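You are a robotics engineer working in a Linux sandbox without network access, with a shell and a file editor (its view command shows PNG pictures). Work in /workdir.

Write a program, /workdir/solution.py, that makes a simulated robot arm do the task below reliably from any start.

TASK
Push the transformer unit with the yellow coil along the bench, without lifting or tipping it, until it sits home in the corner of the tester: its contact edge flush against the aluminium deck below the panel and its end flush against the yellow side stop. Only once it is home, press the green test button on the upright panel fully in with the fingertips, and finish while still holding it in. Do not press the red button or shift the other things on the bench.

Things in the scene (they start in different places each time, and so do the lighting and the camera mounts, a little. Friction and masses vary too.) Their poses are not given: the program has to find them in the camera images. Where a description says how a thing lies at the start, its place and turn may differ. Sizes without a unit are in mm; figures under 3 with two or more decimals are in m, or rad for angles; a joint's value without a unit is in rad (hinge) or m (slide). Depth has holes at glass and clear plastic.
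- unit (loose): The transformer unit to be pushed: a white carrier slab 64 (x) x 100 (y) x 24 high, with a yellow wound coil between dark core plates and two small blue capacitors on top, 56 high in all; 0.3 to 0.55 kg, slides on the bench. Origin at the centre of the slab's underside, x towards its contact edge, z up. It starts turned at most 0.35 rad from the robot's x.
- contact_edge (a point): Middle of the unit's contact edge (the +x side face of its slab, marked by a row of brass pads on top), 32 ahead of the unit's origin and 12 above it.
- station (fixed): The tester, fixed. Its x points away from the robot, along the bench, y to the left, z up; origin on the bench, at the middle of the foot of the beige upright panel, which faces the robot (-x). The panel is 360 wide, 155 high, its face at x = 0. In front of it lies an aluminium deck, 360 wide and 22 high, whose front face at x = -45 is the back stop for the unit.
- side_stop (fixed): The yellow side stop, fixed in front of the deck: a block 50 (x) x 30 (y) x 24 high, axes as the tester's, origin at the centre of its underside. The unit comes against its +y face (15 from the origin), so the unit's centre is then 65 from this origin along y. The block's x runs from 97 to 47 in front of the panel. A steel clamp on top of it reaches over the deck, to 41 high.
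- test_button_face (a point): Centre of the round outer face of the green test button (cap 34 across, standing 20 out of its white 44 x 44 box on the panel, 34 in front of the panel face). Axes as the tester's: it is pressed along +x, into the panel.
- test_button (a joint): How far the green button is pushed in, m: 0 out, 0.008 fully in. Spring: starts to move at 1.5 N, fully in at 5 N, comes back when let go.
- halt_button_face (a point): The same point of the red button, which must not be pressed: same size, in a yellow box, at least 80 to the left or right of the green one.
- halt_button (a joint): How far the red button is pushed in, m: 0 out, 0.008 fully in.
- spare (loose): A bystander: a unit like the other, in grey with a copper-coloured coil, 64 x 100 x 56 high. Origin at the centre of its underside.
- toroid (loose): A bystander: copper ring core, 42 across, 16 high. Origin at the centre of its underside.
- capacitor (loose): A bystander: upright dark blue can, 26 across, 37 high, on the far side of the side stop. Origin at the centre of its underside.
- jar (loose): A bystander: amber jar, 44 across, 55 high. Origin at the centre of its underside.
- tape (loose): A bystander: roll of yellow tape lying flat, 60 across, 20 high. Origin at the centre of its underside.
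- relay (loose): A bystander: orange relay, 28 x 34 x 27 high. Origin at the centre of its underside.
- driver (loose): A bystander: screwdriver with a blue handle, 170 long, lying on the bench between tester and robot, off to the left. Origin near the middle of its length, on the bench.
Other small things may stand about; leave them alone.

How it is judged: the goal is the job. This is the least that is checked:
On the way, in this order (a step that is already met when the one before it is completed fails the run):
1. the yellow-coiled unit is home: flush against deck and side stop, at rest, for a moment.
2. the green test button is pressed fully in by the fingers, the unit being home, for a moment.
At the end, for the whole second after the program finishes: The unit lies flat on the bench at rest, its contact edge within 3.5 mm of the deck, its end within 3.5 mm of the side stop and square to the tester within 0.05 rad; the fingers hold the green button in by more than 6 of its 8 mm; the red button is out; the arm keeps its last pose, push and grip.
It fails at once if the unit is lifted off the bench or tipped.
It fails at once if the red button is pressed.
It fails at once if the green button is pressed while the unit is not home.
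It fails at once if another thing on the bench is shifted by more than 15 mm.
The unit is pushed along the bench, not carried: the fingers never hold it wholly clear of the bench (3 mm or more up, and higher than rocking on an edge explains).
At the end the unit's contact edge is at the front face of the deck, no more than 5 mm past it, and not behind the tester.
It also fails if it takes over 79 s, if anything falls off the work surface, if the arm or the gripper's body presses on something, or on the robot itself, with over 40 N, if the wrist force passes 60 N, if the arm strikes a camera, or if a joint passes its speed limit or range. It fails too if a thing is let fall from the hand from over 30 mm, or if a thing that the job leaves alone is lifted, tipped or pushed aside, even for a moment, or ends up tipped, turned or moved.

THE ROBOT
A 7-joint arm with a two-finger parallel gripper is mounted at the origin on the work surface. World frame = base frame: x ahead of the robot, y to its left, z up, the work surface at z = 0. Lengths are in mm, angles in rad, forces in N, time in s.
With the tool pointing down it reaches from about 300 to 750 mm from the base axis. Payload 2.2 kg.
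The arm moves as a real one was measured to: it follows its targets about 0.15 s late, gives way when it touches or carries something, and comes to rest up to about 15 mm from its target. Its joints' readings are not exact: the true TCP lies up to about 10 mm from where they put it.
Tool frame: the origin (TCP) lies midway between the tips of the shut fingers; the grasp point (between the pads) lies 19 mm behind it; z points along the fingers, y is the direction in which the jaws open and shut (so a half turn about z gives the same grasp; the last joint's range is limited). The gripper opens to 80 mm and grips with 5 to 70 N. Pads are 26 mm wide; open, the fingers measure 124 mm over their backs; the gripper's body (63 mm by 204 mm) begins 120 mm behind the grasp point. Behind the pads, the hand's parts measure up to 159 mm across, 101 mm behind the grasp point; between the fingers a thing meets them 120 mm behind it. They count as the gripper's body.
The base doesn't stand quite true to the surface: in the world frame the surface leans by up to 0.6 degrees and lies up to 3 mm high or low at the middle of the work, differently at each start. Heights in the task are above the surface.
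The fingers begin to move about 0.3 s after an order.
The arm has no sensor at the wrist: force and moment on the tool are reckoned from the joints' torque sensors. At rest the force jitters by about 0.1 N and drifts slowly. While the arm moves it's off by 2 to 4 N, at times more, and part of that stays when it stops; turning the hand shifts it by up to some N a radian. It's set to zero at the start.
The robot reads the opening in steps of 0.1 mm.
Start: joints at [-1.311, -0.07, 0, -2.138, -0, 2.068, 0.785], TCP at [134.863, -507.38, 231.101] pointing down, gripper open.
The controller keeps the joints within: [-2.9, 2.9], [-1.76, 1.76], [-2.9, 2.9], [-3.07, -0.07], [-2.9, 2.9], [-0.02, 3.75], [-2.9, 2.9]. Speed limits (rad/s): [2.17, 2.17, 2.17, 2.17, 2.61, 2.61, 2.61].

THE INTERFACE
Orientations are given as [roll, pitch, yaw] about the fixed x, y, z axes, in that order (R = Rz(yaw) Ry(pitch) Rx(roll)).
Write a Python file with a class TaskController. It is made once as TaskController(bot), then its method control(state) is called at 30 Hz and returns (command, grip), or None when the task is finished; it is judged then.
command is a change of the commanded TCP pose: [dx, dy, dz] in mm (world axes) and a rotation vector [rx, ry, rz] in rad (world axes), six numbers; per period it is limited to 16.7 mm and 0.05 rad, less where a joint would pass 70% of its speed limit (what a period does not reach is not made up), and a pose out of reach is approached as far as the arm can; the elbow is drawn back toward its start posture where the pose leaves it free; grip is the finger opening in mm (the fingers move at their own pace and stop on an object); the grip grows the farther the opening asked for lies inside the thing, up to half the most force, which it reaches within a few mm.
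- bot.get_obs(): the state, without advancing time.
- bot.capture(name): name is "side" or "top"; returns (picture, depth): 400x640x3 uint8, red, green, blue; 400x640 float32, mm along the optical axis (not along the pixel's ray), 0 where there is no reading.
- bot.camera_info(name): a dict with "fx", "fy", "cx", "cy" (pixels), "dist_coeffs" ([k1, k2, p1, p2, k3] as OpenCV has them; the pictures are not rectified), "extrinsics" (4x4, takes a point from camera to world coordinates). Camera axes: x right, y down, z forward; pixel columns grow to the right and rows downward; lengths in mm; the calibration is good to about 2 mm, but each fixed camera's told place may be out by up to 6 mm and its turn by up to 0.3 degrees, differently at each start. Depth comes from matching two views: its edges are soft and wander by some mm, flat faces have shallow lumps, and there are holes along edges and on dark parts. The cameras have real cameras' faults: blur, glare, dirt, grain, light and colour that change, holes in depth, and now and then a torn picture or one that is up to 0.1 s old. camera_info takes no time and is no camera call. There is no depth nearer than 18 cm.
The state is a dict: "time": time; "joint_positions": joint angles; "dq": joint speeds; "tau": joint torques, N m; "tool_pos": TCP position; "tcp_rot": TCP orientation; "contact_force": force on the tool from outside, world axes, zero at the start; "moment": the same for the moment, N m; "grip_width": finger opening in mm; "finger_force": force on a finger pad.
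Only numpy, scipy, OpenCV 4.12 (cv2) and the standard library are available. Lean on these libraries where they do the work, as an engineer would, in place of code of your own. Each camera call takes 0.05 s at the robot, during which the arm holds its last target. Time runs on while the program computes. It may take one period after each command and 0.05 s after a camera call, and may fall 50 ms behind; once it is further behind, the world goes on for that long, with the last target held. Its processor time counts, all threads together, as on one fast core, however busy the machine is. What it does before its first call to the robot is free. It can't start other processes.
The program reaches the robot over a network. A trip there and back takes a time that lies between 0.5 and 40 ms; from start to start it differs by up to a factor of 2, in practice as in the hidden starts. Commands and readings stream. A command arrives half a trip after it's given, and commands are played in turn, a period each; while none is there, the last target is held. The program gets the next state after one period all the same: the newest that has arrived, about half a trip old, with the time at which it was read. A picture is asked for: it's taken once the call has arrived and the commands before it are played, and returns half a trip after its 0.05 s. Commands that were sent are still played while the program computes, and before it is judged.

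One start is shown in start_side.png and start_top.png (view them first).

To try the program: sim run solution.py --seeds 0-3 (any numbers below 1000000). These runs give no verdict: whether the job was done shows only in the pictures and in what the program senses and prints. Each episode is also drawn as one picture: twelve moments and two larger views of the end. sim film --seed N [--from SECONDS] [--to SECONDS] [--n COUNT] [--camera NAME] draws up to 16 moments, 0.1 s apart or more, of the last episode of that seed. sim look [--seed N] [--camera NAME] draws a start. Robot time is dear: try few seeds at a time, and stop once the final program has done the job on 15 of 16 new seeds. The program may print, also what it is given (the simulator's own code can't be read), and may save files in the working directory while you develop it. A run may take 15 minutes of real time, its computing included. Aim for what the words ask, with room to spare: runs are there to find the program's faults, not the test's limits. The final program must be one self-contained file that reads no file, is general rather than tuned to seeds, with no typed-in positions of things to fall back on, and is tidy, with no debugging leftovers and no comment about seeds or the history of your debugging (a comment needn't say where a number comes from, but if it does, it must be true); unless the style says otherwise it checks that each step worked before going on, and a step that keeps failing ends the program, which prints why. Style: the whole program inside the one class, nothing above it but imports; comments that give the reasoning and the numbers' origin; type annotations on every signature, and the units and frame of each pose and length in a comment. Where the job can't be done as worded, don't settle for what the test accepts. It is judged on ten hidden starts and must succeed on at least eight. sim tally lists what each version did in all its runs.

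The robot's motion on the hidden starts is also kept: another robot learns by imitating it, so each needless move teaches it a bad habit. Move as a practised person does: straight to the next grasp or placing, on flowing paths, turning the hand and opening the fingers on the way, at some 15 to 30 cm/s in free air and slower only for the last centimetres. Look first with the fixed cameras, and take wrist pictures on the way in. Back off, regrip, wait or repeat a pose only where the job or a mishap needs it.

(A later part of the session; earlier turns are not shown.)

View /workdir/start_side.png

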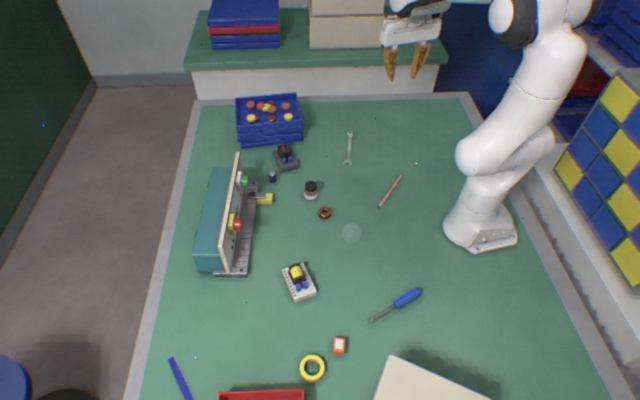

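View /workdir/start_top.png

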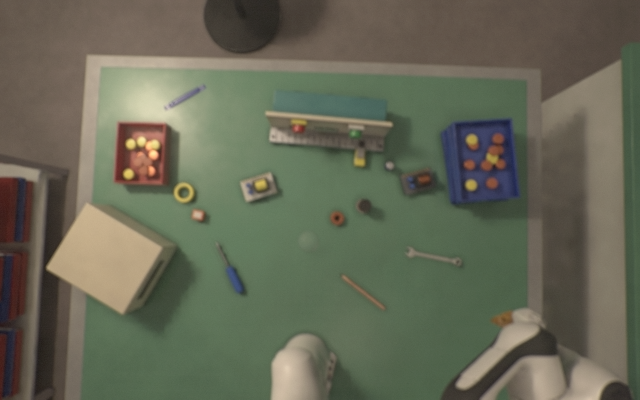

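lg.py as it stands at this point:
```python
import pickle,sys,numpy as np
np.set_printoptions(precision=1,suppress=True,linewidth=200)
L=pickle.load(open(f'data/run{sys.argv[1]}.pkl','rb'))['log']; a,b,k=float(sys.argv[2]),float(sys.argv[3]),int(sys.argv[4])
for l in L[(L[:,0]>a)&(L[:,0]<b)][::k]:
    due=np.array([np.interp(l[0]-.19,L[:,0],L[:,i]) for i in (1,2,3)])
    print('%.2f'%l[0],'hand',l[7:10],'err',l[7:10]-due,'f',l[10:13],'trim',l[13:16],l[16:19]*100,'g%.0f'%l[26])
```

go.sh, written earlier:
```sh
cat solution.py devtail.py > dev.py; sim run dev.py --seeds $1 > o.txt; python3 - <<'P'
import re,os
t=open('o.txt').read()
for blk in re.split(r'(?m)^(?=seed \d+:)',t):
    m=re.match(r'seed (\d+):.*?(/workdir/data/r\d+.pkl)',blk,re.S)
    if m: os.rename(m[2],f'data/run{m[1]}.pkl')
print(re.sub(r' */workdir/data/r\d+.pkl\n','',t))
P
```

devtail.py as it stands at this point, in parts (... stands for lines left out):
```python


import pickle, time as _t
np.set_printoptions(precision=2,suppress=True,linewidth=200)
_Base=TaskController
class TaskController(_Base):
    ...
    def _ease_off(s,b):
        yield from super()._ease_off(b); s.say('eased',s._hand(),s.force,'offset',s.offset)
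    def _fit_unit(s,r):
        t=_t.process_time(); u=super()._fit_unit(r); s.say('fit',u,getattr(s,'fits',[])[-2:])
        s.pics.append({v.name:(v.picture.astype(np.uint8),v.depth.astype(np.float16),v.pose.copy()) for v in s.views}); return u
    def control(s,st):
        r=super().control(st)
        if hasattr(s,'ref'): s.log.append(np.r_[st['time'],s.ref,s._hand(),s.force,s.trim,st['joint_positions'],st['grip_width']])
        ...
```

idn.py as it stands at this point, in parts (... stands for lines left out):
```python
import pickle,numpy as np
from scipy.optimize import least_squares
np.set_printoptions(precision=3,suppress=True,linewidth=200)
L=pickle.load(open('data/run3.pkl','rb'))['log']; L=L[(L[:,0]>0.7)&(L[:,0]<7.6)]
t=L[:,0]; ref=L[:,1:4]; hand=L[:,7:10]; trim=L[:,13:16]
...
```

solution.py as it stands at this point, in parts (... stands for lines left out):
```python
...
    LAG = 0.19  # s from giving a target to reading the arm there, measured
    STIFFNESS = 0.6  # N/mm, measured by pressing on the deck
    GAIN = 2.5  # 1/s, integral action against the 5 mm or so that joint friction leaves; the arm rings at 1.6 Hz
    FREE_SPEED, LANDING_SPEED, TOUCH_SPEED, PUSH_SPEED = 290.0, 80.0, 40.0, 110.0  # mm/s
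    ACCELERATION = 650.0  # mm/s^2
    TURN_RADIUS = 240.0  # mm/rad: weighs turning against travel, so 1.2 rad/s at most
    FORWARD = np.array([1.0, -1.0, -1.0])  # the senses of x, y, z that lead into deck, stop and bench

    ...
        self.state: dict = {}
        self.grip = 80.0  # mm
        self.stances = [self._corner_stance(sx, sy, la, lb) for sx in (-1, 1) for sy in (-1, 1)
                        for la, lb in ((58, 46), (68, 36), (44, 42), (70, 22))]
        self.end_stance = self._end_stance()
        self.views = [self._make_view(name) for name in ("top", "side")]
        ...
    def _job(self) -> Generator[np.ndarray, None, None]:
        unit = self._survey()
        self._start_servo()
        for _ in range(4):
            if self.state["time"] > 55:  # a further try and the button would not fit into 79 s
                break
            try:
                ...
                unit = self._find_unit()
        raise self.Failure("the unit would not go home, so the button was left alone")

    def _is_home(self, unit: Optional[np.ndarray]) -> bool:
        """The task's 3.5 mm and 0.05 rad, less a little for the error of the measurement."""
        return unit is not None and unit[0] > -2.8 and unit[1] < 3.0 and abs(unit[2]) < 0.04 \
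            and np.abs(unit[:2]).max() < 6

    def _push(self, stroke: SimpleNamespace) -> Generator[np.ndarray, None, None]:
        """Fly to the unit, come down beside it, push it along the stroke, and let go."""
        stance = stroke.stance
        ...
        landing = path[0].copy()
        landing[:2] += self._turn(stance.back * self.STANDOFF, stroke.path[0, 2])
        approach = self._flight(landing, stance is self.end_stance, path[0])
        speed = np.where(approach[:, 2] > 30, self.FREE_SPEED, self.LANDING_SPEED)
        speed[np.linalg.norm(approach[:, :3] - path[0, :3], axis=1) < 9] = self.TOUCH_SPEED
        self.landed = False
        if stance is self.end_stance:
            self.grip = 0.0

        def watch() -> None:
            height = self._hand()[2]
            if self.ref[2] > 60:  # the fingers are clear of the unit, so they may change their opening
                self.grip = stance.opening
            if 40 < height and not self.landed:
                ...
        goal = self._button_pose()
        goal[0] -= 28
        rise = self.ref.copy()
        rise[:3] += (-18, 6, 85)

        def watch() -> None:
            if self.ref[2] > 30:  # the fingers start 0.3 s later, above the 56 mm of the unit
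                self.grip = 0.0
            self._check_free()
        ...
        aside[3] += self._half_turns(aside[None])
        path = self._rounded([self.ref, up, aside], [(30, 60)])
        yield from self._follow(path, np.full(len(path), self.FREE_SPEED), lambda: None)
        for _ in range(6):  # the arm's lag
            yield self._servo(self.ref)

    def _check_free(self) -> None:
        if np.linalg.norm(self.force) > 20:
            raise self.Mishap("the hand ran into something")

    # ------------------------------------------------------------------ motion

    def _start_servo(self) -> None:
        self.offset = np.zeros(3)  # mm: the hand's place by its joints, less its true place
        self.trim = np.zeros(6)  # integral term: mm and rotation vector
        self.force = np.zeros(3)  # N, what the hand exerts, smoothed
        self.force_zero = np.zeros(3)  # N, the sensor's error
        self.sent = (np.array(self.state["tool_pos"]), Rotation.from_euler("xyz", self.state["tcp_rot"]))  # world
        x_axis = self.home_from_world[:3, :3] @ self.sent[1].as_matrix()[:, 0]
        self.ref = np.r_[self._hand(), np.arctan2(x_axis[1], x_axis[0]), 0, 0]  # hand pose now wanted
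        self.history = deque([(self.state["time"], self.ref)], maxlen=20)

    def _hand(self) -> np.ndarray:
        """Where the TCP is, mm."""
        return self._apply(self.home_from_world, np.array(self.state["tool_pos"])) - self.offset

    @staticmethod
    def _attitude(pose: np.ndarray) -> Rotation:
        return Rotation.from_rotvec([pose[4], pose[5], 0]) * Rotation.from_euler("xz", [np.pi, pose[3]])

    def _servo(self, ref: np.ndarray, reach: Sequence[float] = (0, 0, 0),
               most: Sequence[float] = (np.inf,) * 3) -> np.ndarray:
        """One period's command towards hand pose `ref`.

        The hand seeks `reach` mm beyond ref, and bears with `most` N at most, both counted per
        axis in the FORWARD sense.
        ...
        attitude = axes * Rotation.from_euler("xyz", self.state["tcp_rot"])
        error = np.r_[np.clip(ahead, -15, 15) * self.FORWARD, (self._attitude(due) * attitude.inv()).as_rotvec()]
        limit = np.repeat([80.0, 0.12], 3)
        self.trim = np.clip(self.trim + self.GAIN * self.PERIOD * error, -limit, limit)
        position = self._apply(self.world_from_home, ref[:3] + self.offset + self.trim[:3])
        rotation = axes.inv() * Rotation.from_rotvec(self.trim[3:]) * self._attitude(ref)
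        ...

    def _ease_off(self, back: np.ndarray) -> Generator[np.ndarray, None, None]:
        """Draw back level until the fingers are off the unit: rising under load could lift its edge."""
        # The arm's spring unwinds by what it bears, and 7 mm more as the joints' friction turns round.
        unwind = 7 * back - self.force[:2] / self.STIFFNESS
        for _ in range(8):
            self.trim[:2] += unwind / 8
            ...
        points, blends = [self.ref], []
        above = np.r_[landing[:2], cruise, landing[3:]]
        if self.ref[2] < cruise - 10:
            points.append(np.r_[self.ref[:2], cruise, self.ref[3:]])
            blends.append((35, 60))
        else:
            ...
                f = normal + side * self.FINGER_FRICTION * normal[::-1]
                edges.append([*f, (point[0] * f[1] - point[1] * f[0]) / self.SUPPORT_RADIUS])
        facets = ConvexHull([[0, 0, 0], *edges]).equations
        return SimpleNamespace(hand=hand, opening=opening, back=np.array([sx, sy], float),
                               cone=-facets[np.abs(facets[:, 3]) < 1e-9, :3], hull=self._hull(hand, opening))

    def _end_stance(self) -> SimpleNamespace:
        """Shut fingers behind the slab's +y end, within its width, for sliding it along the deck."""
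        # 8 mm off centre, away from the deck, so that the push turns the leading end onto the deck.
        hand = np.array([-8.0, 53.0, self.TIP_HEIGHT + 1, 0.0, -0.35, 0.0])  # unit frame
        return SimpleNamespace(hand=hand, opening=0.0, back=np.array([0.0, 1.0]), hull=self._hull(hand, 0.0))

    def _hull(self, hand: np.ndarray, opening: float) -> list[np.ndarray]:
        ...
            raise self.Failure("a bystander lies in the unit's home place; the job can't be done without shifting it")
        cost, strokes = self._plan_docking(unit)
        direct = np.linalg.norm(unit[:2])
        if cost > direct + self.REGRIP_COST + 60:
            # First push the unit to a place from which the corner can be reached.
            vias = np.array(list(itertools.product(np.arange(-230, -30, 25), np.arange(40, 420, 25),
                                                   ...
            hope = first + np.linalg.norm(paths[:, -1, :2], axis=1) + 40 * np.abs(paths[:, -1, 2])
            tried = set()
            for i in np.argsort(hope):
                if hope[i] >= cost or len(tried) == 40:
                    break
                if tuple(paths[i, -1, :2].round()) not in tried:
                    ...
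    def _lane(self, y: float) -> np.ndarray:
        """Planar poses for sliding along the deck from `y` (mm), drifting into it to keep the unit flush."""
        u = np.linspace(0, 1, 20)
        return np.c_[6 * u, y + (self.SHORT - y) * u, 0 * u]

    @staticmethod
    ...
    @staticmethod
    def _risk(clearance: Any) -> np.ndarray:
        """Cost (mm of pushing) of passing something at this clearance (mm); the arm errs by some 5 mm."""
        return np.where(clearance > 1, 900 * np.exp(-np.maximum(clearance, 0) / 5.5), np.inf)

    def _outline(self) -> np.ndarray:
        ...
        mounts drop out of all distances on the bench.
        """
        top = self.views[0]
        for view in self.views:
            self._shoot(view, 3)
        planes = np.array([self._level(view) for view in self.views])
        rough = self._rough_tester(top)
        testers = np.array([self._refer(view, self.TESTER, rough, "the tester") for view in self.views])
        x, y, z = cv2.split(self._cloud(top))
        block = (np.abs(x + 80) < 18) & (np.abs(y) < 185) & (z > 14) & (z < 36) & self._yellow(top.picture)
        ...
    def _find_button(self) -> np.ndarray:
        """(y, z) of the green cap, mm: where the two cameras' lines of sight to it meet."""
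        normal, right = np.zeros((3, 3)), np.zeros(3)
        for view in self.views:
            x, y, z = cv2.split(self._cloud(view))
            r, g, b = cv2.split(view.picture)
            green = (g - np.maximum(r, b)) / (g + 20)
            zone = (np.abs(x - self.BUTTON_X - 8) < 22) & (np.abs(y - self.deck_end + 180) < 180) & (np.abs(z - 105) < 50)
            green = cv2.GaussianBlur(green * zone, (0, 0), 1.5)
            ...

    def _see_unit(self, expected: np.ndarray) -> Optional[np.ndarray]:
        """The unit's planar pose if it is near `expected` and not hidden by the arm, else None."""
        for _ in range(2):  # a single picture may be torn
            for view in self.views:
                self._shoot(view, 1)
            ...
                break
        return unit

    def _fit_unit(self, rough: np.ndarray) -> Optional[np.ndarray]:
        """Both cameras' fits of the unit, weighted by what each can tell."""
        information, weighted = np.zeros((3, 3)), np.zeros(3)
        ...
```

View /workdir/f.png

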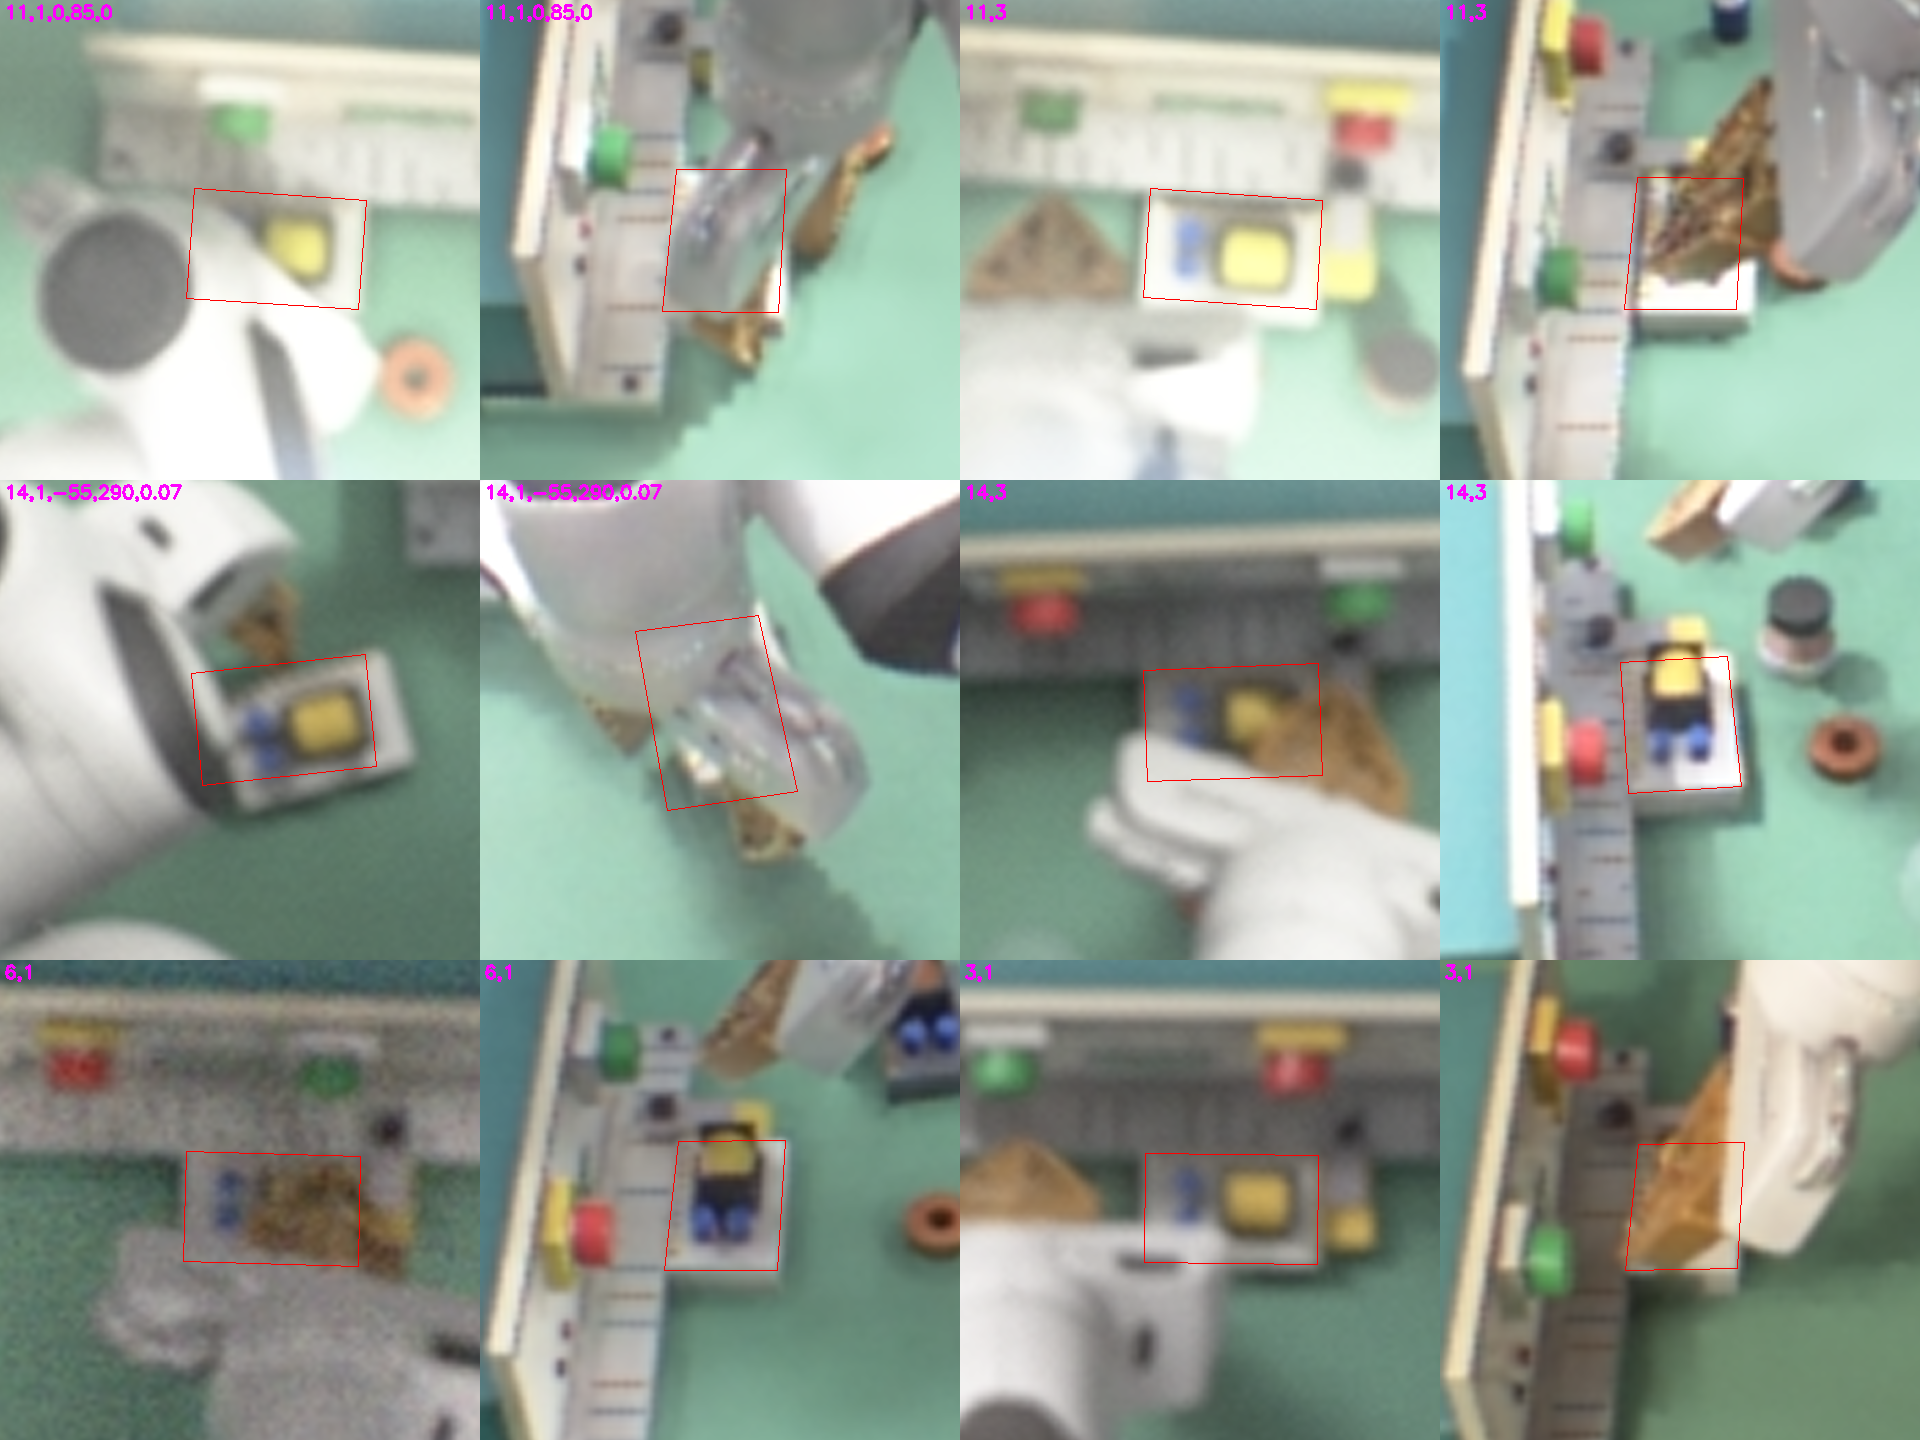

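```bash
cd /workdir; cat > ed.py <<'E'
s=open('/workdir/solution.py').read()
def rep(a,b):
    global s
    assert s.count(a)==1,(s.count(a),a); s=s.replace(a,b)
def between(a,b,new):
    global s
    i=s.index(a); j=s.index(b,i); s=s[:i]+new+s[j:]
def save(): open('/workdir/solution.py','w').write(s)
E
python3 - <<'E'
from ed import *
between("        for _ in range(4):\n","    def _is_home","""        for _ in range(6):
            if self.state["time"] > 55:  # a further try and the button would not fit into 79 s
                break
            try:
                strokes = self._plan(unit)
                if not strokes[0].seat:
                    unit = yield from self._reposition(strokes[0])
                    continue
                for stroke in strokes:
                    yield from self._push(stroke)
                yield from self._go_to_button()
                unit = self._see_unit(np.zeros(3))
                if not self._is_home(unit):
                    unit = self._see_unit(np.zeros(3))  # a single picture may be torn
                if unit is None:
                    yield from self._stand_clear()
                    unit = self._find_unit()
                    if self._is_home(unit):
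                        yield from self._go_to_button()
                if self._is_home(unit):
                    yield from self._press_button()
                    print(f"Done at {self.state['time']:.1f} s: unit home, green button held in.")
                    return
                print(f"The unit is not home but at {unit.round(2)}; pushing again.")
            except self.Mishap as why:
                print(f"Mishap at {self.state['time']:.1f} s: {why}; looking again.")
                yield from self._stand_clear()
                unit = self._find_unit()
        raise self.Failure("the unit would not go home, so the button was left alone")

""")
rep('''    def _push(self, stroke''','''    def _reposition(self, stroke: SimpleNamespace) -> Generator[np.ndarray, None, np.ndarray]:
        """A stroke that ends on the open bench; returns the planar pose that the unit reached."""
        yield from self._push(stroke)
        planned, stance = stroke.path[-1], stroke.stance
        unit = self._see_unit(planned)
        if unit is None:
            return planned  # hidden by the arm; the next landing feels for it
        # Each fingertip ended on its face of the slab, which tells where the hand truly is.
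        tips = self._turn(planned[:2] + self._turn(stance.contacts, planned[2]) - unit[:2], -unit[2])
        gaps = self._turn(np.diag(tips) - stance.back * self.HALF, unit[2])
        if np.abs(gaps).max() < 15:  # otherwise the unit has slipped away from the fingers
            self._rebase(gaps)
        return unit

    def _push(self, stroke''')
between("        speed = np.where(approach","        self.landed = False","""        # Slow down in proportion to the way left: the arm overshoots if it has to brake hard.
        left = np.linalg.norm(approach[:, :3] - path[0, :3], axis=1)
        speed = np.minimum(self.FREE_SPEED, self.TOUCH_SPEED + 2.2 * np.maximum(left - 8, 0))
""")
rep("""        if stance is self.end_stance:
            self.grip = 0.0

""","\n")
rep("if self.ref[2] > 60:  # the fingers are clear of the unit, so they may change their opening","if self.ref[2] > 50:  # 0.3 s later, when they start, the fingers are above the unit")
rep("FREE_SPEED, LANDING_SPEED, TOUCH_SPEED, PUSH_SPEED = 290.0, 80.0, 40.0, 110.0","FREE_SPEED, TOUCH_SPEED, PUSH_SPEED = 290.0, 40.0, 110.0")
rep("ACCELERATION = 650.0","ACCELERATION = 550.0")
rep("TURN_RADIUS = 240.0  # mm/rad: weighs turning against travel, so 1.2 rad/s at most","TURN_RADIUS = 290.0  # mm/rad: weighs turning against travel, so 1 rad/s at most")
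rep("""        self.trim = np.clip(self.trim + self.GAIN * self.PERIOD * error""","""        # At speed the error is mostly lag, which passes by itself; integrating it would cause overshoot.
        pace = np.linalg.norm((ref - due) * np.repeat([1.0, self.TURN_RADIUS], 3)) / self.LAG
        gain = self.GAIN / (1 + (pace / 170) ** 4)
        self.trim = np.clip(self.trim + gain * self.PERIOD * error""")
rep("""        rise[:3] += (-18, 6, 85)
""","""        rise[:3] = (rise[0] - 18, rise[1] + 8, max(rise[2], 95))
        rise[4:] = goal[4:] / 3  # any sideways lean must be gone before the wrist straightens
""")
rep("if self.ref[2] > 30:  # the fingers start 0.3 s later, above the 56 mm of the unit","if self.ref[2] > 45:  # 0.3 s later, when they start, the fingers are above the unit")
rep("((58, 46), (68, 36), (44, 42), (70, 22))","((58, 46), (68, 36), (44, 42), (70, 22), (26, 22))")
rep("return SimpleNamespace(hand=hand, opening=opening, back=np.array([sx, sy], float),","return SimpleNamespace(hand=hand, opening=opening, contacts=contacts, back=np.array([sx, sy], float),")
between("        # 8 mm off centre","        return SimpleNamespace(hand=hand, opening=0.0","""        # Off centre away from the deck, and turned a little, so that the leading end hugs the deck.
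        hand = np.array([-11.0, 55.5, self.TIP_HEIGHT + 1, 0.03, -0.2, 0.0])  # unit frame
""")
rep("return np.c_[6 * u, y +","return np.c_[12 * np.sqrt(u), y +")
rep("""            points.append(np.r_[self.ref[:2], cruise, self.ref[3:]])""","""            points.append(np.r_[self.ref[:2] + 8 * self.back, cruise, self.ref[3:]])""")
rep("""        unwind = 7 * back""","""        self.back = back
        unwind = 5 * back""")
rep("and 7 mm more","and 5 mm more")
rep("        self.force = np.zeros(3)  # N, what","        self.back = np.zeros(2)  # the way the hand last drew back from the unit\n        self.force = np.zeros(3)  # N, what")
between("        for _ in range(2):  # a single picture","    def _fit_unit","""        for view in self.views:
            self._shoot(view, 1)
        return self._fit_unit(expected)

""")
rep("if cost > direct + self.REGRIP_COST + 60:","if cost > direct + max(len(strokes), 1) * self.REGRIP_COST + 60:")
rep("len(tried) == 40","len(tried) == 20")
rep("900 * np.exp(-np.maximum(clearance, 0) / 5.5)","800 * np.exp(-np.maximum(clearance, 0) / 6.5)")
save()
E
python3 - <<'E'
s=open('/workdir/devtail.py').read()
s=s.replace("    def control(s,st):","""    def _job(s):
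        yield from super()._job()
        s._rebase(np.zeros(2)); yield from s._ease_off(np.array([-1.,0]))
        a=s.ref.copy(); a[0]-=60; b=a.copy(); b[:3]=(-200,-250,220); b[4:]=0
        p=s._rounded([s.ref,a,b],[(30,30)])
        yield from s._follow(p,np.full(len(p),300.),lambda:None)
        s.say('TRUTH'); s._find_unit()
    def control(s,st):""").replace("getattr(s,'fits',[])[-2:]","[(f[0],f[1],float(f[2])) for f in getattr(s,'fits',[])[-2:]]").replace("precision=2","precision=3")
open('/workdir/devtail.py','w').write(s)
E
bash go.sh 11,27,2,19; python3 lg.py 11 4.5 20 4
```

```text
seed 11: ran (22.82 s, 0.49 s of it while the program computed)
  peaks (forces smoothed over 0.04 s; joint_speed as a share of its limit): {'wrist_N': 20.14, 'joint_speed': 0.69}
  printed:
    0.09 fit [-148.405  369.344    0.309] [('top', array([-148.667,  367.376,    0.306]), 0.92), ('side', array([-148.426,  370.692,    0.312]), 0.91)]
    0.09 unit [-148.405  369.344    0.309] btn [108.8   127.294] [(array([-1.,  1.]), 77, array([-10.,  85.,   0.])), (array([0., 1.]), 0, array([12., 10.,  0.]))]
    8.79 bear [-37.817 117.382  10.318] [ 1.627 -0.44   0.593]
    9.93  -> [-16.063 108.935   6.751] [ 9.206 -0.007 -2.701]
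    10.19 eased [-26.797 110.453   5.89 ] [ 5.788  1.977 -2.075] offset [9.24 0.   0.  ]
    13.59 bear [ 3.347 73.812  5.255] [ 1.337 -1.359  0.926]
    14.59  -> [ 3.088 57.837  6.848] [-0.73  -8.145  1.803]
    14.86 eased [ 3.08  57.119  6.827] [ 0.015 -2.813  0.918] offset [9.24  2.337 0.   ]
    16.56 fit [0.56  1.147 0.021] [('top', array([0.742, 0.278, 0.019]), 0.93), ('side', array([-0.113,  3.971,  0.025]), 0.91)]
    17.25 bear [ 13.256 107.272 121.624] [-0.077  0.908  0.03 ]
    18.25  -> [ 38.    107.297 117.658] [14.295  2.269 -7.418]
    Done at 18.2 s: unit home, green button held in.
    18.52 eased [ 35.222 107.06  117.134] [ 5.92   0.861 -4.175] offset [9.24  2.337 0.   ]
    21.15 TRUTH
    21.15 fit [-1.815  0.924 -0.024] [('top', array([-1.527,  0.586, -0.019]), 0.92), ('side', array([-2.328,  1.746, -0.031]), 0.85)]
    q min [-1.311 -0.554 -0.6   -2.82  -0.709  2.068  0.111] max [ 0.518  0.449  0.944 -2.059  0.315  3.367  2.288]
seed 27: ran (21.53 s, 0.92 s of it while the program computed)
  peaks (forces smoothed over 0.04 s; joint_speed as a share of its limit): {'wrist_N': 19.16, 'joint_speed': 0.66}
  printed:
    0.09 fit [-149.427  -54.265   -0.618] [('top', array([-147.191,  -53.648,   -0.615]), 0.8), ('side', array([-150.258,  -54.783,   -0.624]), 0.85)]
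    0.09 unit [-149.427  -54.265   -0.618] btn [-70.439 128.92 ] [(array([-1., -1.]), 74, array([-55.   ,  40.   ,  -0.309])), (array([-1.,  1.]), 73, array([-10.,  25.,   0.]))]
    7.22 eased [-81.849  16.993   6.567] [ 2.906 -0.353 -4.922] offset [0. 0. 0.]
    7.22 fit [-63.836  38.079  -0.274] [('top', array([-62.228,  38.608,  -0.265]), 0.88), ('side', array([-64.67 ,  37.22 ,  -0.276]), 0.81)]
    7.22 unit [-63.836  38.079  -0.274] btn [-70.439 128.92 ] [(array([-1.,  1.]), 73, array([-10.,  25.,   0.]))]
    11.57 bear [-49.212  44.91   10.288] [ 0.926 -0.564 -0.715]
    13.64  -> [-32.207  16.755   7.534] [ 9.525 -8.703 -5.279]
    13.91 eased [-34.004  20.051   7.278] [ 6.097 -2.191 -7.764] offset [ 9.995 -0.683  0.   ]
    15.78 fit [-1.185  0.425 -0.019] [('top', array([ 0.138,  0.951, -0.024]), 0.95), ('side', array([-1.652, -0.128, -0.018]), 0.92)]
    16.47 bear [ 18.329 -68.978 126.141] [ 0.556 -0.324 -0.186]
    17.40  -> [ 38.784 -70.28  120.412] [ 13.707  -2.198 -11.674]
    Done at 17.4 s: unit home, green button held in.
    17.67 eased [ 33.87  -70.714 115.629] [ 3.041 -1.47  -4.903] offset [ 9.995 -0.683  0.   ]
    19.87 TRUTH
    19.87 fit [-1.433  0.184 -0.01 ] [('top', array([-0.838,  0.433, -0.007]), 0.95), ('side', array([-1.879, -0.164, -0.016]), 0.92)]
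    q min [-1.311 -0.489 -0.306 -2.915 -0.441  2.068  0.498] max [ 0.218  0.373  0.526 -2.138  0.373  3.335  2.096]
seed 2: ran (29.42 s, 0.52 s of it while the program computed)
  peaks (forces smoothed over 0.04 s; joint_speed as a share of its limit): {'wrist_N': 22.48, 'joint_speed': 0.7}
  printed:
    0.09 fit [-178.141  280.089    0.316] [('top', array([-179.965,  277.951,    0.318]), 0.86), ('side', array([-177.703,  280.771,    0.32 ]), 0.94)]
    0.09 unit [-178.141  280.089    0.316] btn [-66.945 126.204] [(array([-1.,  1.]), 73, array([-10.,  85.,   0.])), (array([0., 1.]), 0, array([12., 10.,  0.]))]
    Mishap at 5.4 s: the push is blocked; looking again.
    5.65 eased [-220.11   295.77     4.523] [ 2.642 -0.9   -4.52 ] offset [0.  0.  2.4]
    9.18 fit [-176.066  280.48     0.336] [('top', array([-177.843,  278.168,    0.35 ]), 0.84), ('side', array([-175.587,  281.254,    0.342]), 0.93)]
    9.18 unit [-176.066  280.48     0.336] btn [-66.945 126.204] [(array([-1.,  1.]), 73, array([-10.,  85.,   0.])), (array([0., 1.]), 0, array([12., 10.,  0.]))]
    15.50 bear [-48.78  113.298   9.104] [ 0.183 -1.404 -2.684]
    16.97  -> [-32.827 107.231   7.498] [ 8.447 -0.889 -4.384]
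    17.23 eased [-34.253 108.19    6.663] [ 5.299  1.189 -2.617] offset [0.374 0.    2.4  ]
    20.40 bear [ 3.081 73.742  5.783] [ 1.212 -0.459  0.832]
    21.47  -> [ 2.99  54.608  6.202] [-0.925 -8.251  2.534]
    21.73 eased [ 3.139 56.971  6.517] [-0.139 -2.865  1.275] offset [ 0.374 -0.892  2.4  ]
    23.67 fit [-1.703  0.999 -0.023] [('top', array([-1.511,  0.879, -0.032]), 0.91), ('side', array([-1.73 ,  1.141, -0.022]), 0.93)]
    24.36 bear [ 18.552 -64.286 123.934] [0.293 0.468 0.541]
    25.26  -> [ 38.82  -64.852 117.049] [12.436 -1.171 -6.877]
    Done at 25.3 s: unit home, green button held in.
    25.52 eased [ 35.302 -65.052 113.782] [ 5.941  0.036 -3.878] offset [ 0.374 -0.892  2.4  ]
    27.73 TRUTH
    27.73 fit [-1.613  0.126 -0.018] [('top', array([-1.487, -0.455, -0.005]), 0.87), ('side', array([-1.764,  0.962, -0.023]), 0.93)]
    q min [-2.241 -0.566 -0.357 -2.896 -0.734  2.068  0.317] max [ 0.202  0.491  1.729 -1.978  0.437  3.347  1.932]
seed 19: ran (16.69 s, 0.59 s of it while the program computed)
  peaks (forces smoothed over 0.04 s; joint_speed as a share of its limit): {'wrist_N': 20.11, 'joint_speed': 0.71}
  printed:
    0.10 fit [-53.635  49.949  -0.295] [('top', array([-53.567,  49.736,  -0.298]), 0.95), ('side', array([-53.801,  50.461,  -0.291]), 0.83)]
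    0.10 unit [-53.635  49.949  -0.295] btn [-49.714 131.122] [(array([-1.,  1.]), 73, array([-10.,  25.,   0.]))]
    6.13 bear [-48.436  45.806   9.96 ] [ 1.799 -0.066  0.314]
    8.83  -> [-30.784  13.497   8.263] [ 9.404 -8.733 -9.647]
    9.10 eased [-34.094  19.872   8.305] [ 4.578 -3.348 -8.113] offset [ 2.418 -5.337  0.   ]
    10.90 fit [-1.782  0.734 -0.008] [('top', array([-0.982,  1.205, -0.008]), 0.95), ('side', array([-2.267,  0.286, -0.005]), 0.87)]
    11.59 bear [ 18.42  -47.804 128.489] [ 0.322  0.255 -0.054]
    12.49  -> [ 39.232 -49.075 122.735] [12.584 -1.09  -9.133]
    Done at 12.5 s: unit home, green button held in.
    12.76 eased [ 35.26  -49.084 118.634] [ 4.351 -0.335 -4.917] offset [ 2.418 -5.337  0.   ]
    14.99 TRUTH
    14.99 fit [-2.227  0.113 -0.007] [('top', array([-2.512, -0.027, -0.003]), 0.93), ('side', array([-1.842,  0.318, -0.007]), 0.89)]
    q min [-1.311 -0.415 -0.    -2.698 -0.57   2.068  0.288] max [-0.031  0.448  0.879 -2.138  0.376  3.295  2.051]
seed 2 drawn, picture: /workdir/pics/film_41_2.png
seed 11 drawn, picture: /workdir/pics/film_41_11.png
seed 19 drawn, picture: /workdir/pics/film_41_19.png
seed 27 drawn, picture: /workdir/pics/film_41_27.png
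4 run

4.53 hand [-201.3  342.6   99.4] err [-7.5 -8.7  7.7] f [ 0.1 -1.5  0. ] trim [ 3.8  2.3 -0.8] [-0.2 -1.  -1. ] g77
4.66 hand [-198.8  361.8   88.9] err [ -4.  -11.3   9.4] f [ 0.   0.2 -0.6] trim [ 4.8  4.3 -2.5] [ 0.7 -0.3 -1.1] g77
4.79 hand [-194.8  376.2   75.2] err [ 0.5 -9.8 10. ] f [-0.1 -0.9 -0.3] trim [ 5.1  7.1 -5.2] [ 1.7  0.7 -1.1] g77
4.92 hand [-193.3  384.2   55.7] err [ 2.2 -6.2  5.5] f [-0.1 -0.1 -0.2] trim [ 4.6  9.3 -7.4] [ 2.3  1.2 -1.1] g77
5.06 hand [-195.2  388.4   34.2] err [ 0.3 -2.6 -2.1] f [-0.2  0.7  0.5] trim [ 4.2 10.6 -7.6] [ 2.5  1.  -1.1] g77
5.19 hand [-197.3  391.8   17.7] err [-1.8  0.8 -7.2] f [0.2 1.1 0.9] trim [ 4.6 10.7 -5.7] [ 2.4  0.3 -1.1] g77
5.33 hand [-196.7  393.8    8.5] err [-2.3  3.3 -7.6] f [0.6 0.7 1.5] trim [ 5.3  9.9 -3.2] [ 2.2 -0.6 -1.2] g77
5.46 hand [-192.2  392.6    5.5] err [-1.2  3.9 -5.4] f [1.4 1.  0.9] trim [ 5.9  8.6 -1.1] [ 2.1 -1.3 -1.2] g77
5.59 hand [-185.6  390.2    5.2] err [ 0.4  4.  -4.2] f [1.2 1.  1.2] trim [5.9 7.3 0.4] [ 2.  -1.6 -1. ] g77
5.72 hand [-179.2  386.7    4.9] err [ 1.9  3.6 -4.4] f [0.3 0.7 0.8] trim [5.5 6.  1.8] [ 1.8 -1.7 -0.6] g77
5.86 hand [-173.1  382.3    5.2] err [ 2.6  4.3 -4.1] f [0.7 0.5 1.4] trim [4.7 4.8 3.2] [ 1.7 -1.6 -0. ] g77
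5.99 hand [-165.2  374.1    6.3] err [ 4.2  3.8 -3.1] f [ 0.7 -0.3  1. ] trim [3.6 3.5 4.3] [ 1.6 -1.4  0.4] g77
6.12 hand [-156.5  363.1    7.5] err [ 5.4  2.5 -1.8] f [ 1.9 -0.8  1.7] trim [2.2 2.7 4.9] [ 1.7 -1.1  0.6] g77
6.26 hand [-148.8  350.7    8.3] err [ 4.9  1.1 -1. ] f [ 1.  -0.9  1.3] trim [0.7 2.2 5.3] [ 1.8 -0.9  0.7] g77
6.39 hand [-142.4  338.5    8.8] err [ 3.2 -0.  -0.5] f [ 0.9 -0.2  1.4] trim [-0.4  2.1  5.5] [ 1.9 -0.8  0.8] g77
6.53 hand [-136.2  326.8    9.2] err [ 1.6 -0.4 -0.1] f [ 0.9 -0.7  1.5] trim [-1.   2.2  5.6] [ 1.9 -0.8  0.7] g77
6.66 hand [-129.7  315.2    9.6] err [ 0.4 -0.6  0.2] f [ 1.8 -1.4  1.7] trim [-1.2  2.3  5.6] [ 2.  -0.8  0.7] g77
6.79 hand [-122.7  303.6    9.7] err [-0.1 -0.7  0.4] f [ 1.4 -0.4  2.6] trim [-1.2  2.5  5.5] [ 2.  -0.8  0.7] g77
6.92 hand [-115.7  291.9    9.6] err [-0.3 -0.6  0.3] f [ 0.5 -1.3  2.1] trim [-1.2  2.7  5.4] [ 2.1 -0.9  0.6] g77
7.06 hand [-108.9  280.3    9.7] err [-0.6 -0.4  0.3] f [ 1.2 -1.2  1.2] trim [-1.   2.8  5.3] [ 2.1 -0.9  0.6] g77
7.19 hand [-102.5  268.6    9.7] err [-1.1 -0.2  0.4] f [ 2.1 -0.5  1. ] trim [-0.8  2.9  5.2] [ 2.1 -0.9  0.6] g77
7.33 hand [-96.5 256.7   9.7] err [-1.8 -0.   0.4] f [ 0.9 -0.7  1. ] trim [-0.3  2.9  5.1] [ 2.1 -1.   0.6] g77
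7.46 hand [-90.9 244.7   9.8] err [-2.5  0.1  0.4] f [ 0.9 -0.   1. ] trim [0.3 2.9 5. ] [ 2.  -1.   0.6] g77
7.59 hand [-85.5 232.6   9.8] err [-3.4  0.3  0.5] f [0.7 0.2 1.4] trim [1.2 2.8 4.8] [ 2.  -1.   0.5] g77
7.72 hand [-79.9 219.9  10.3] err [-3.8  0.1  1. ] f [ 0.9 -0.5  1.9] trim [2.3 2.8 4.6] [ 2.  -1.   0.5] g77
7.86 hand [-73.7 206.8  11.4] err [-3.3 -0.6  2.1] f [ 0.1 -0.3  3. ] trim [3.3 2.9 4.2] [ 2.  -1.1  0.5] g77
7.99 hand [-67.6 193.9  12.7] err [-2.9 -0.9  3.4] f [ 1.1 -0.1  2. ] trim [4.1 3.1 3.3] [ 2.  -1.   0.5] g77
8.12 hand [-62.3 181.2  13.8] err [-2.9 -0.9  4.5] f [ 0.2 -0.1  1.3] trim [4.9 3.4 2.2] [ 2.  -1.   0.5] g77
8.26 hand [-57.4 168.4  13.8] err [-3.  -0.5  4.4] f [0.4 0.4 0.9] trim [5.8 3.6 0.9] [ 2.  -1.   0.6] g77
8.39 hand [-51.7 155.6  13.1] err [-2.1  0.3  3.7] f [1.5 0.2 0.6] trim [ 6.5  3.6 -0.3] [ 2.  -1.   0.6] g77
8.53 hand [-45.9 142.2  12.5] err [-0.7  0.9  3.1] f [ 1.2 -1.1  0.6] trim [ 6.8  3.3 -1.2] [ 2.  -0.9  0.7] g77
8.66 hand [-41.2 128.8  11.5] err [-0.   0.8  2.2] f [ 1.3 -1.2  0.5] trim [ 6.9  3.  -2. ] [ 1.9 -0.9  0.8] g77
8.79 hand [-37.8 117.4  10.3] err [0.1 0.8 1. ] f [ 1.5 -0.5  0.3] trim [ 8.   2.8 -2.6] [ 1.8 -0.9  0.9] g77
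8.93 hand [-35.7 110.5   9.4] err [0.3 0.9 0. ] f [ 1.1  0.3 -0.2] trim [13.   2.6 -3. ] [ 1.7 -0.9  1. ] g77
9.06 hand [-33.1 109.7   8.9] err [ 2.7  0.9 -0.4] f [ 2.3  1.4 -0.1] trim [17.4  2.3 -3.3] [ 1.5 -0.9  1. ] g77
9.19 hand [-28.7 109.7   8.5] err [ 7.1  0.9 -0.8] f [ 2.4  1.8 -0.3] trim [21.6  1.9 -3.4] [ 1.4 -0.9  1. ] g77
9.32 hand [-23.4 109.5   8.2] err [12.4  0.7 -1.1] f [ 1.9  1.  -0.3] trim [26.   1.7 -3.4] [ 1.2 -0.7  0.9] g77
9.46 hand [-18.3 109.2   7.8] err [17.5  0.4 -1.5] f [ 3.1  0.4 -0.2] trim [30.2  1.5 -3.3] [ 1.  -0.5  0.9] g77
9.59 hand [-16.4 109.1   6.8] err [19.4  0.3 -2.6] f [ 7.3  0.7 -2.7] trim [32.5  1.4 -2.9] [ 0.7 -0.2  0.9] g77
9.72 hand [-16.3 109.    6.9] err [19.5  0.2 -2.4] f [ 7.9  0.4 -2. ] trim [33.8  1.3 -2.4] [ 0.4 -0.1  1.1] g77
9.86 hand [-16.1 109.    6.8] err [19.7  0.2 -2.5] f [ 8.9 -0.1 -2.7] trim [34.6  1.3 -1.9] [ 0.2 -0.1  1.3] g77
9.99 hand [-25.3 108.9   6.7] err [10.5  0.1 -2.6] f [ 9.8  0.  -2.5] trim [ 7.4  3.  -1.2] [ 0.2 -0.3  1.5] g77
10.12 hand [-25.7 109.3   6.5] err [ 0.2 -0.3 -2.9] f [ 7.6  1.6 -2.4] trim [-2.8  5.5 -0.3] [ 0.1 -0.5  1.7] g77
10.26 hand [-28.5 113.6   5. ] err [-0.6  2.  -4.3] f [ 0.7  1.7 -1.5] trim [-5.3  5.9  1. ] [ 0.2 -0.8  1.6] g77
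10.39 hand [-32.3 119.4   5.2] err [-2.9  6.4 -4.3] f [-0.5  0.2  0.1] trim [-4.7  4.3  2.5] [ 0.3 -1.2  1.2] g77
10.53 hand [-33.7 118.7   8.1] err [-4.2  5.5 -3.5] f [ 0.1 -0.5  1.7] trim [-3.3  2.2  3.7] [ 0.5 -1.5  0.6] g77
10.66 hand [-30.5 116.4  16. ] err [-0.1  2.4 -3.1] f [0.6 1.2 2.3] trim [-2.7  1.1  4.7] [ 0.6 -1.6  0.1] g77
10.79 hand [-25.3 116.9  29.8] err [ 6.5  1.4 -2.1] f [0.  1.5 2.3] trim [-3.8  0.7  5.4] [ 0.7 -1.  -0.2] g77
10.93 hand [-24.6 116.8  46.5] err [ 8.7 -0.7 -0.4] f [0.6 1.3 0.8] trim [-6.1  0.6  5.7] [ 0.7 -0.1 -0.3] g77
11.06 hand [-28.6 119.2  62.8] err [ 5.2 -1.2  2.1] f [-0.1  0.6 -0.4] trim [-7.8  0.9  5.5] [ 0.7  0.6 -0.1] g77
11.19 hand [-34.4 123.9  75.2] err [-1.8 -0.6  4.1] f [ 0.6 -0.6  0.1] trim [-8.   1.   4.9] [0.6 1.1 0.1] g74
11.32 hand [-35.4 129.3  83.1] err [-5.6 -0.2  6. ] f [-1.1 -0.1 -0.2] trim [-7.3  1.1  4.1] [0.5 1.5 0.4] g62
11.46 hand [-33.9 134.5  87.9] err [-7.7 -0.1  8.4] f [0.2 0.2 0.2] trim [-6.3  1.1  3. ] [0.4 1.9 0.8] g49
11.59 hand [-30.5 139.8  87.6] err [-8.1  0.4  8. ] f [ 0.6 -0.2 -0.1] trim [-5.2  1.1  1.8] [0.2 2.2 1.1] g35
11.72 hand [-26.  145.6  82.9] err [-7.4  1.5  5.4] f [-0.1 -0.3 -0.6] trim [-3.9  0.9  0.7] [-0.   2.6  1.5] g22
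11.86 hand [-21.6 151.2  75.2] err [-6.5  2.8  3. ] f [-0.1 -0.3 -0.3] trim [-2.4  0.4 -0.1] [-0.4  2.9  2. ] g9
11.99 hand [-17.9 155.   64. ] err [-5.3  3.4  1.3] f [-0.6 -0.6 -0.6] trim [-0.8 -0.5 -0.6] [-1.   3.1  2.5] g1
12.12 hand [-15.7 156.2  49.2] err [-4.4  3.  -0.6] f [-0.4 -0.2  0.3] trim [ 0.6 -1.5 -0.7] [-1.5  3.2  2.7] g1
12.26 hand [-16.3 155.   34.6] err [-5.2  1.5 -2.2] f [0.2 0.7 0.6] trim [ 2.1 -2.2 -0.1] [-1.7  2.7  2.7] g1
12.39 hand [-17.1 152.9  24.2] err [-6.1 -0.6 -1.7] f [-0.2  0.6  1. ] trim [ 4.  -2.2  0.5] [-1.7  1.8  2.5] g1
12.53 hand [-16.4 151.3  17.6] err [-5.4 -2.   0.2] f [ 0.4 -0.3  1.1] trim [ 5.9 -1.7  0.7] [-1.4  0.6  2.2] g1
12.66 hand [-13.7 149.6  12.7] err [-2.7 -1.7  1.4] f [ 0.8 -0.3  2. ] trim [ 7.2 -1.1  0.3] [-1.1 -0.4  1.8] g1
12.79 hand [ -9.9 145.8   9.6] err [ 1.1 -1.2  1.2] f [ 0.4 -0.1  2. ] trim [ 7.3 -0.6 -0.1] [-0.8 -1.2  1.5] g1
12.93 hand [ -6.9 141.2   8.6] err [ 3.3 -0.2  0.6] f [ 1.5 -1.9  1.4] trim [ 6.4 -0.4 -0.4] [-0.5 -1.6  1.3] g1
13.06 hand [ -4.7 134.3   8. ] err [3.1 1.5 0. ] f [ 1.6 -3.3  1.2] trim [ 5.4 -0.7 -0.4] [-0.3 -1.8  1.3] g1
13.19 hand [ -2.4 121.4   7.3] err [ 2.6  1.2 -0.7] f [ 1.4 -2.7  0.6] trim [ 4.6 -1.1 -0.3] [ 0.1 -1.8  1.5] g1
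13.32 hand [  0.1 104.5   6.4] err [ 3.  -1.2 -1.6] f [ 1.7 -1.7  0.7] trim [ 3.8 -1.   0. ] [ 0.5 -1.7  1.8] g1
13.46 hand [ 2.1 87.7  5.7] err [ 3.4 -3.5 -2.3] f [ 0.8 -1.9  1. ] trim [ 2.9 -0.2  0.6] [ 0.8 -1.6  1.9] g1
13.59 hand [ 3.3 73.8  5.3] err [ 3.4 -3.7 -2.7] f [ 1.8 -0.9  1. ] trim [ 1.8 -0.6  1.4] [ 1.2 -1.5  2. ] g1
13.72 hand [ 3.7 65.4  5.4] err [ 2.9 -3.1 -2.6] f [ 0.8 -0.   2.1] trim [ 0.8 -5.6  1.9] [ 1.6 -1.4  1.9] g1
13.86 hand [ 3.4 61.8  6. ] err [ 2.6 -5.8 -2. ] f [ 1.1 -1.1  2.7] trim [ -0.2 -10.6   2.3] [ 1.9 -1.3  1.7] g1
13.99 hand [ 2.6 58.1  6.7] err [ 1.7 -9.4 -1.3] f [ 0.2 -3.2  2.9] trim [ -0.8 -15.1   2.5] [ 2.1 -1.2  1.5] g1
14.12 hand [ 3.  58.1  6.8] err [ 2.2 -9.5 -1.2] f [-0.1 -5.1  2.2] trim [ -1.5 -18.2   2.6] [ 2.  -1.1  1.3] g1
14.26 hand [ 3.1 57.9  6.8] err [ 2.3 -9.6 -1.2] f [-0.5 -6.9  1.9] trim [ -2.3 -20.3   2.7] [ 1.7 -0.8  1.2] g1
14.39 hand [ 3.1 57.9  6.9] err [ 2.3 -9.7 -1.1] f [-0.5 -8.   1.9] trim [ -3.  -21.5   2.7] [ 1.3 -0.6  1. ] g1
14.53 hand [ 3.1 57.9  6.8] err [ 2.3 -9.7 -1.2] f [-0.7 -8.1  1.8] trim [ -3.8 -22.6   2.8] [ 0.9 -0.3  0.9] g1
14.66 hand [ 3.1 55.5  6.8] err [  2.2 -12.1  -1.2] f [-0.8 -8.4  1.8] trim [-5.8 -6.2  3.1] [ 0.5 -0.   0.8] g1
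14.79 hand [ 3.1 56.2  6.8] err [-0.   0.1 -1.2] f [-0.5 -4.9  1.1] trim [-5.2  3.   3.5] [0.  0.2 0.7] g1
14.93 hand [ 3.1 59.2  6.8] err [-0.   1.  -1.2] f [0.6 0.1 0.7] trim [-5.   5.3  3.9] [-0.4  0.5  0.5] g1
15.06 hand [ 3.1 67.3  6.9] err [-0.   7.8 -1.2] f [0.9 0.1 1.1] trim [-5.   3.6  4.3] [-0.8  0.7 -0.1] g1
15.19 hand [ 3.6 69.   7.8] err [ 0.8  9.4 -1.8] f [ 0.7 -0.4  1.3] trim [-5.1  0.5  4.8] [-1.1  1.  -0.9] g1
15.32 hand [ 5.4 63.1 13.3] err [ 3.9  2.9 -2.3] f [0.2 0.  1.6] trim [-5.8 -1.1  5.3] [-1.1  1.1 -1.4] g1
15.46 hand [ 2.7 58.  25.3] err [ 3.8 -3.4 -2.7] f [ 0.5 -0.3  2.2] trim [-6.3 -1.   5.7] [-0.8  1.  -1.5] g1
15.59 hand [-1.6 56.8 44.9] err [ 3.3 -6.4 -2. ] f [-0.1  0.2  2.4] trim [-6.6 -0.6  5.8] [-0.5  0.8 -1.3] g1
15.72 hand [-5.6 60.2 68.2] err [ 2.8 -6.6 -0.4] f [-0.6  1.4  0.9] trim [-6.7 -0.2  5.9] [-0.3  0.6 -1.2] g1
15.86 hand [-9.3 67.7 88.8] err [ 0.3 -5.   1.3] f [0.9 2.2 0.3] trim [-6.8  0.1  5.8] [-0.1  0.4 -1. ] g1
15.99 hand [-11.1  79.9 102.2] err [-3.5 -1.4  1.5] f [1.4 1.6 0.4] trim [-6.7  0.3  5.7] [-0.   0.1 -0.9] g1
16.12 hand [-10.6  92.2 109.2] err [-7.   1.2  0. ] f [1.5 1.  1.3] trim [-6.1  0.2  5.7] [ 0.1 -0.3 -0.7] g1
16.26 hand [ -8.7  98.3 113. ] err [-9.  -1.1 -1.5] f [2.4 0.9 1.7] trim [-4.2  0.2  5.9] [ 0.2 -1.1 -0.6] g1
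16.39 hand [ -6.6  97.1 117.1] err [-9.5 -7.7 -0.7] f [2.  0.3 1.8] trim [-1.2  1.8  6.3] [ 0.8 -2.6 -0.6] g1
16.52 hand [ -4.7  96.5 121. ] err [ -8.8 -10.8   1.7] f [2.5 1.2 1.9] trim [1.8 5.2 6. ] [ 1.4 -4.4 -0.5] g1
16.78 hand [ -2.2 106.3 121.6] err [-6.7 -1.7  1.9] f [1.6 0.5 0.8] trim [4.2 6.9 5.2] [ 1.8 -5.8 -0.5] g1
16.92 hand [ -0.2 107.7 121.2] err [-5.  -0.3  1.5] f [ 0.5 -0.1 -0.1] trim [6.1 7.  4.7] [ 2.1 -6.8 -0.6] g1
17.05 hand [  2.3 108.4 120.8] err [-5.5  0.4  1.1] f [ 0.1  0.  -0.2] trim [7.8 7.  4.3] [ 2.2 -7.5 -0.7] g1
17.18 hand [  8.2 108.1 121. ] err [-6.6  0.1  1.3] f [0.2 1.3 0.3] trim [9.9 6.9 4. ] [ 2.3 -7.9 -0.8] g1
17.32 hand [ 18.5 106.5 121.9] err [-4.2 -1.5  2.2] f [ 0.4 -0.1  0.4] trim [14.2  7.2  3.1] [ 2.3 -8.  -0.8] g1
17.45 hand [ 26.5 106.1 120.5] err [ 0.4 -1.9  0.8] f [-0.7 -0.1  0.5] trim [19.2  7.8  2.2] [ 2.4 -7.9 -0.6] g1
17.58 hand [ 30.7 106.9 118.2] err [ 4.6 -1.1 -1.6] f [ 0.3 -0.1 -0.6] trim [24.2  8.3  2.2] [ 2.5 -7.8 -0.5] g1
17.72 hand [ 34.3 107.2 117.9] err [ 8.3 -0.8 -1.8] f [ 1.2  0.2 -0.9] trim [29.2  8.6  2.4] [ 2.5 -7.8 -0.3] g1
17.85 hand [ 37.3 107.3 117.8] err [11.3 -0.7 -2. ] f [ 6.4  0.6 -3.1] trim [33.3  8.8  2.7] [ 2.3 -7.6 -0.2] g1
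17.98 hand [ 37.8 107.3 117.7] err [11.8 -0.7 -2.1] f [12.2  1.5 -6.4] trim [33.5  9.1  3.1] [ 1.9 -7.5  0.1] g1
18.12 hand [ 37.9 107.4 117.6] err [11.9 -0.6 -2.1] f [13.9  2.1 -7.3] trim [32.2  9.3  3.4] [ 1.4 -7.4  0.4] g1
18.25 hand [ 38.  107.3 117.7] err [12.  -0.7 -2.1] f [14.5  2.1 -7.5] trim [15.3  9.6  3.9] [ 0.9 -7.3  0.7] g1
18.38 hand [ 38.  107.3 117.6] err [12.  -0.7 -2.2] f [15.2  2.6 -8.3] trim [0.9 7.7 4.6] [ 0.4 -7.2  1. ] g1
18.52 hand [ 35.2 107.1 117.1] err [-1.1 -0.2 -2.6] f [ 3.8  0.4 -3.3] trim [-9.7  6.4  5.4] [ 0.1 -7.1  1.2] g1
18.65 hand [ 26.4 107.5 114.8] err [-7.9  0.2 -4.9] f [-0.7 -0.5 -0.8] trim [-8.1  6.4  6.7] [ 0.2 -7.2  1.3] g1
18.78 hand [ 21.6 109.8 116.3] err [-11.8   2.5  -3.5] f [-1.5 -2.3 -0.5] trim [-4.4  5.8  8.2] [ 0.4 -7.4  1.3] g1
18.92 hand [ 20.6 107.9 118.7] err [-8.   0.6 -1. ] f [-1.8 -2.2 -0.7] trim [-1.4  5.4  8.7] [ 0.6 -7.6  1.3] g1
19.05 hand [ 14.2 104.7 118.5] err [-1.6 -2.5 -1.2] f [-1.9 -1.3 -1.1] trim [-0.4  5.7  9. ] [ 0.7 -7.6  1.3] g1
19.18 hand [ -0.4 103.3 117.2] err [ 2.7 -2.2 -3. ] f [-2.6 -1.1 -0.1] trim [-0.7  6.3  9.5] [ 0.8 -7.6  1.4] g1
19.32 hand [-17.4  98.  119.1] err [ 4.  -0.7 -3.1] f [-2.  -2.2  0. ] trim [-1.3  6.4 10.1] [ 0.9 -7.6  1.4] g1
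19.45 hand [-30.   83.5 126.5] err [ 5.7 -0.2  0.1] f [-0.7 -2.9  0.2] trim [-1.8  6.5 10.2] [ 1.  -7.4  1.4] g1
19.58 hand [-41.9  57.6 133.8] err [ 6.9 -2.7  0.9] f [-1.2 -2.  -0.4] trim [-2.1  6.5 10.2] [ 1.  -7.2  1.5] g1
19.72 hand [-56.7  25.8 143. ] err [ 6.5 -5.1  1.9] f [-2.2 -0.9 -0.1] trim [-2.3  6.7 10.1] [ 1.  -7.1  1.5] g1
19.85 hand [-75.1  -5.4 153.3] err [ 3.5 -4.7  3.2] f [-2.3 -0.6 -0.2] trim [-2.5  6.8 10. ] [ 1.1 -7.   1.6] g1
19.98 hand [-93.  -35.7 164.6] err [ 1.2 -3.   5.6] f [-2.3 -1.3 -0.3] trim [-2.5  6.9  9.9] [ 1.  -6.9  1.7] g1
```

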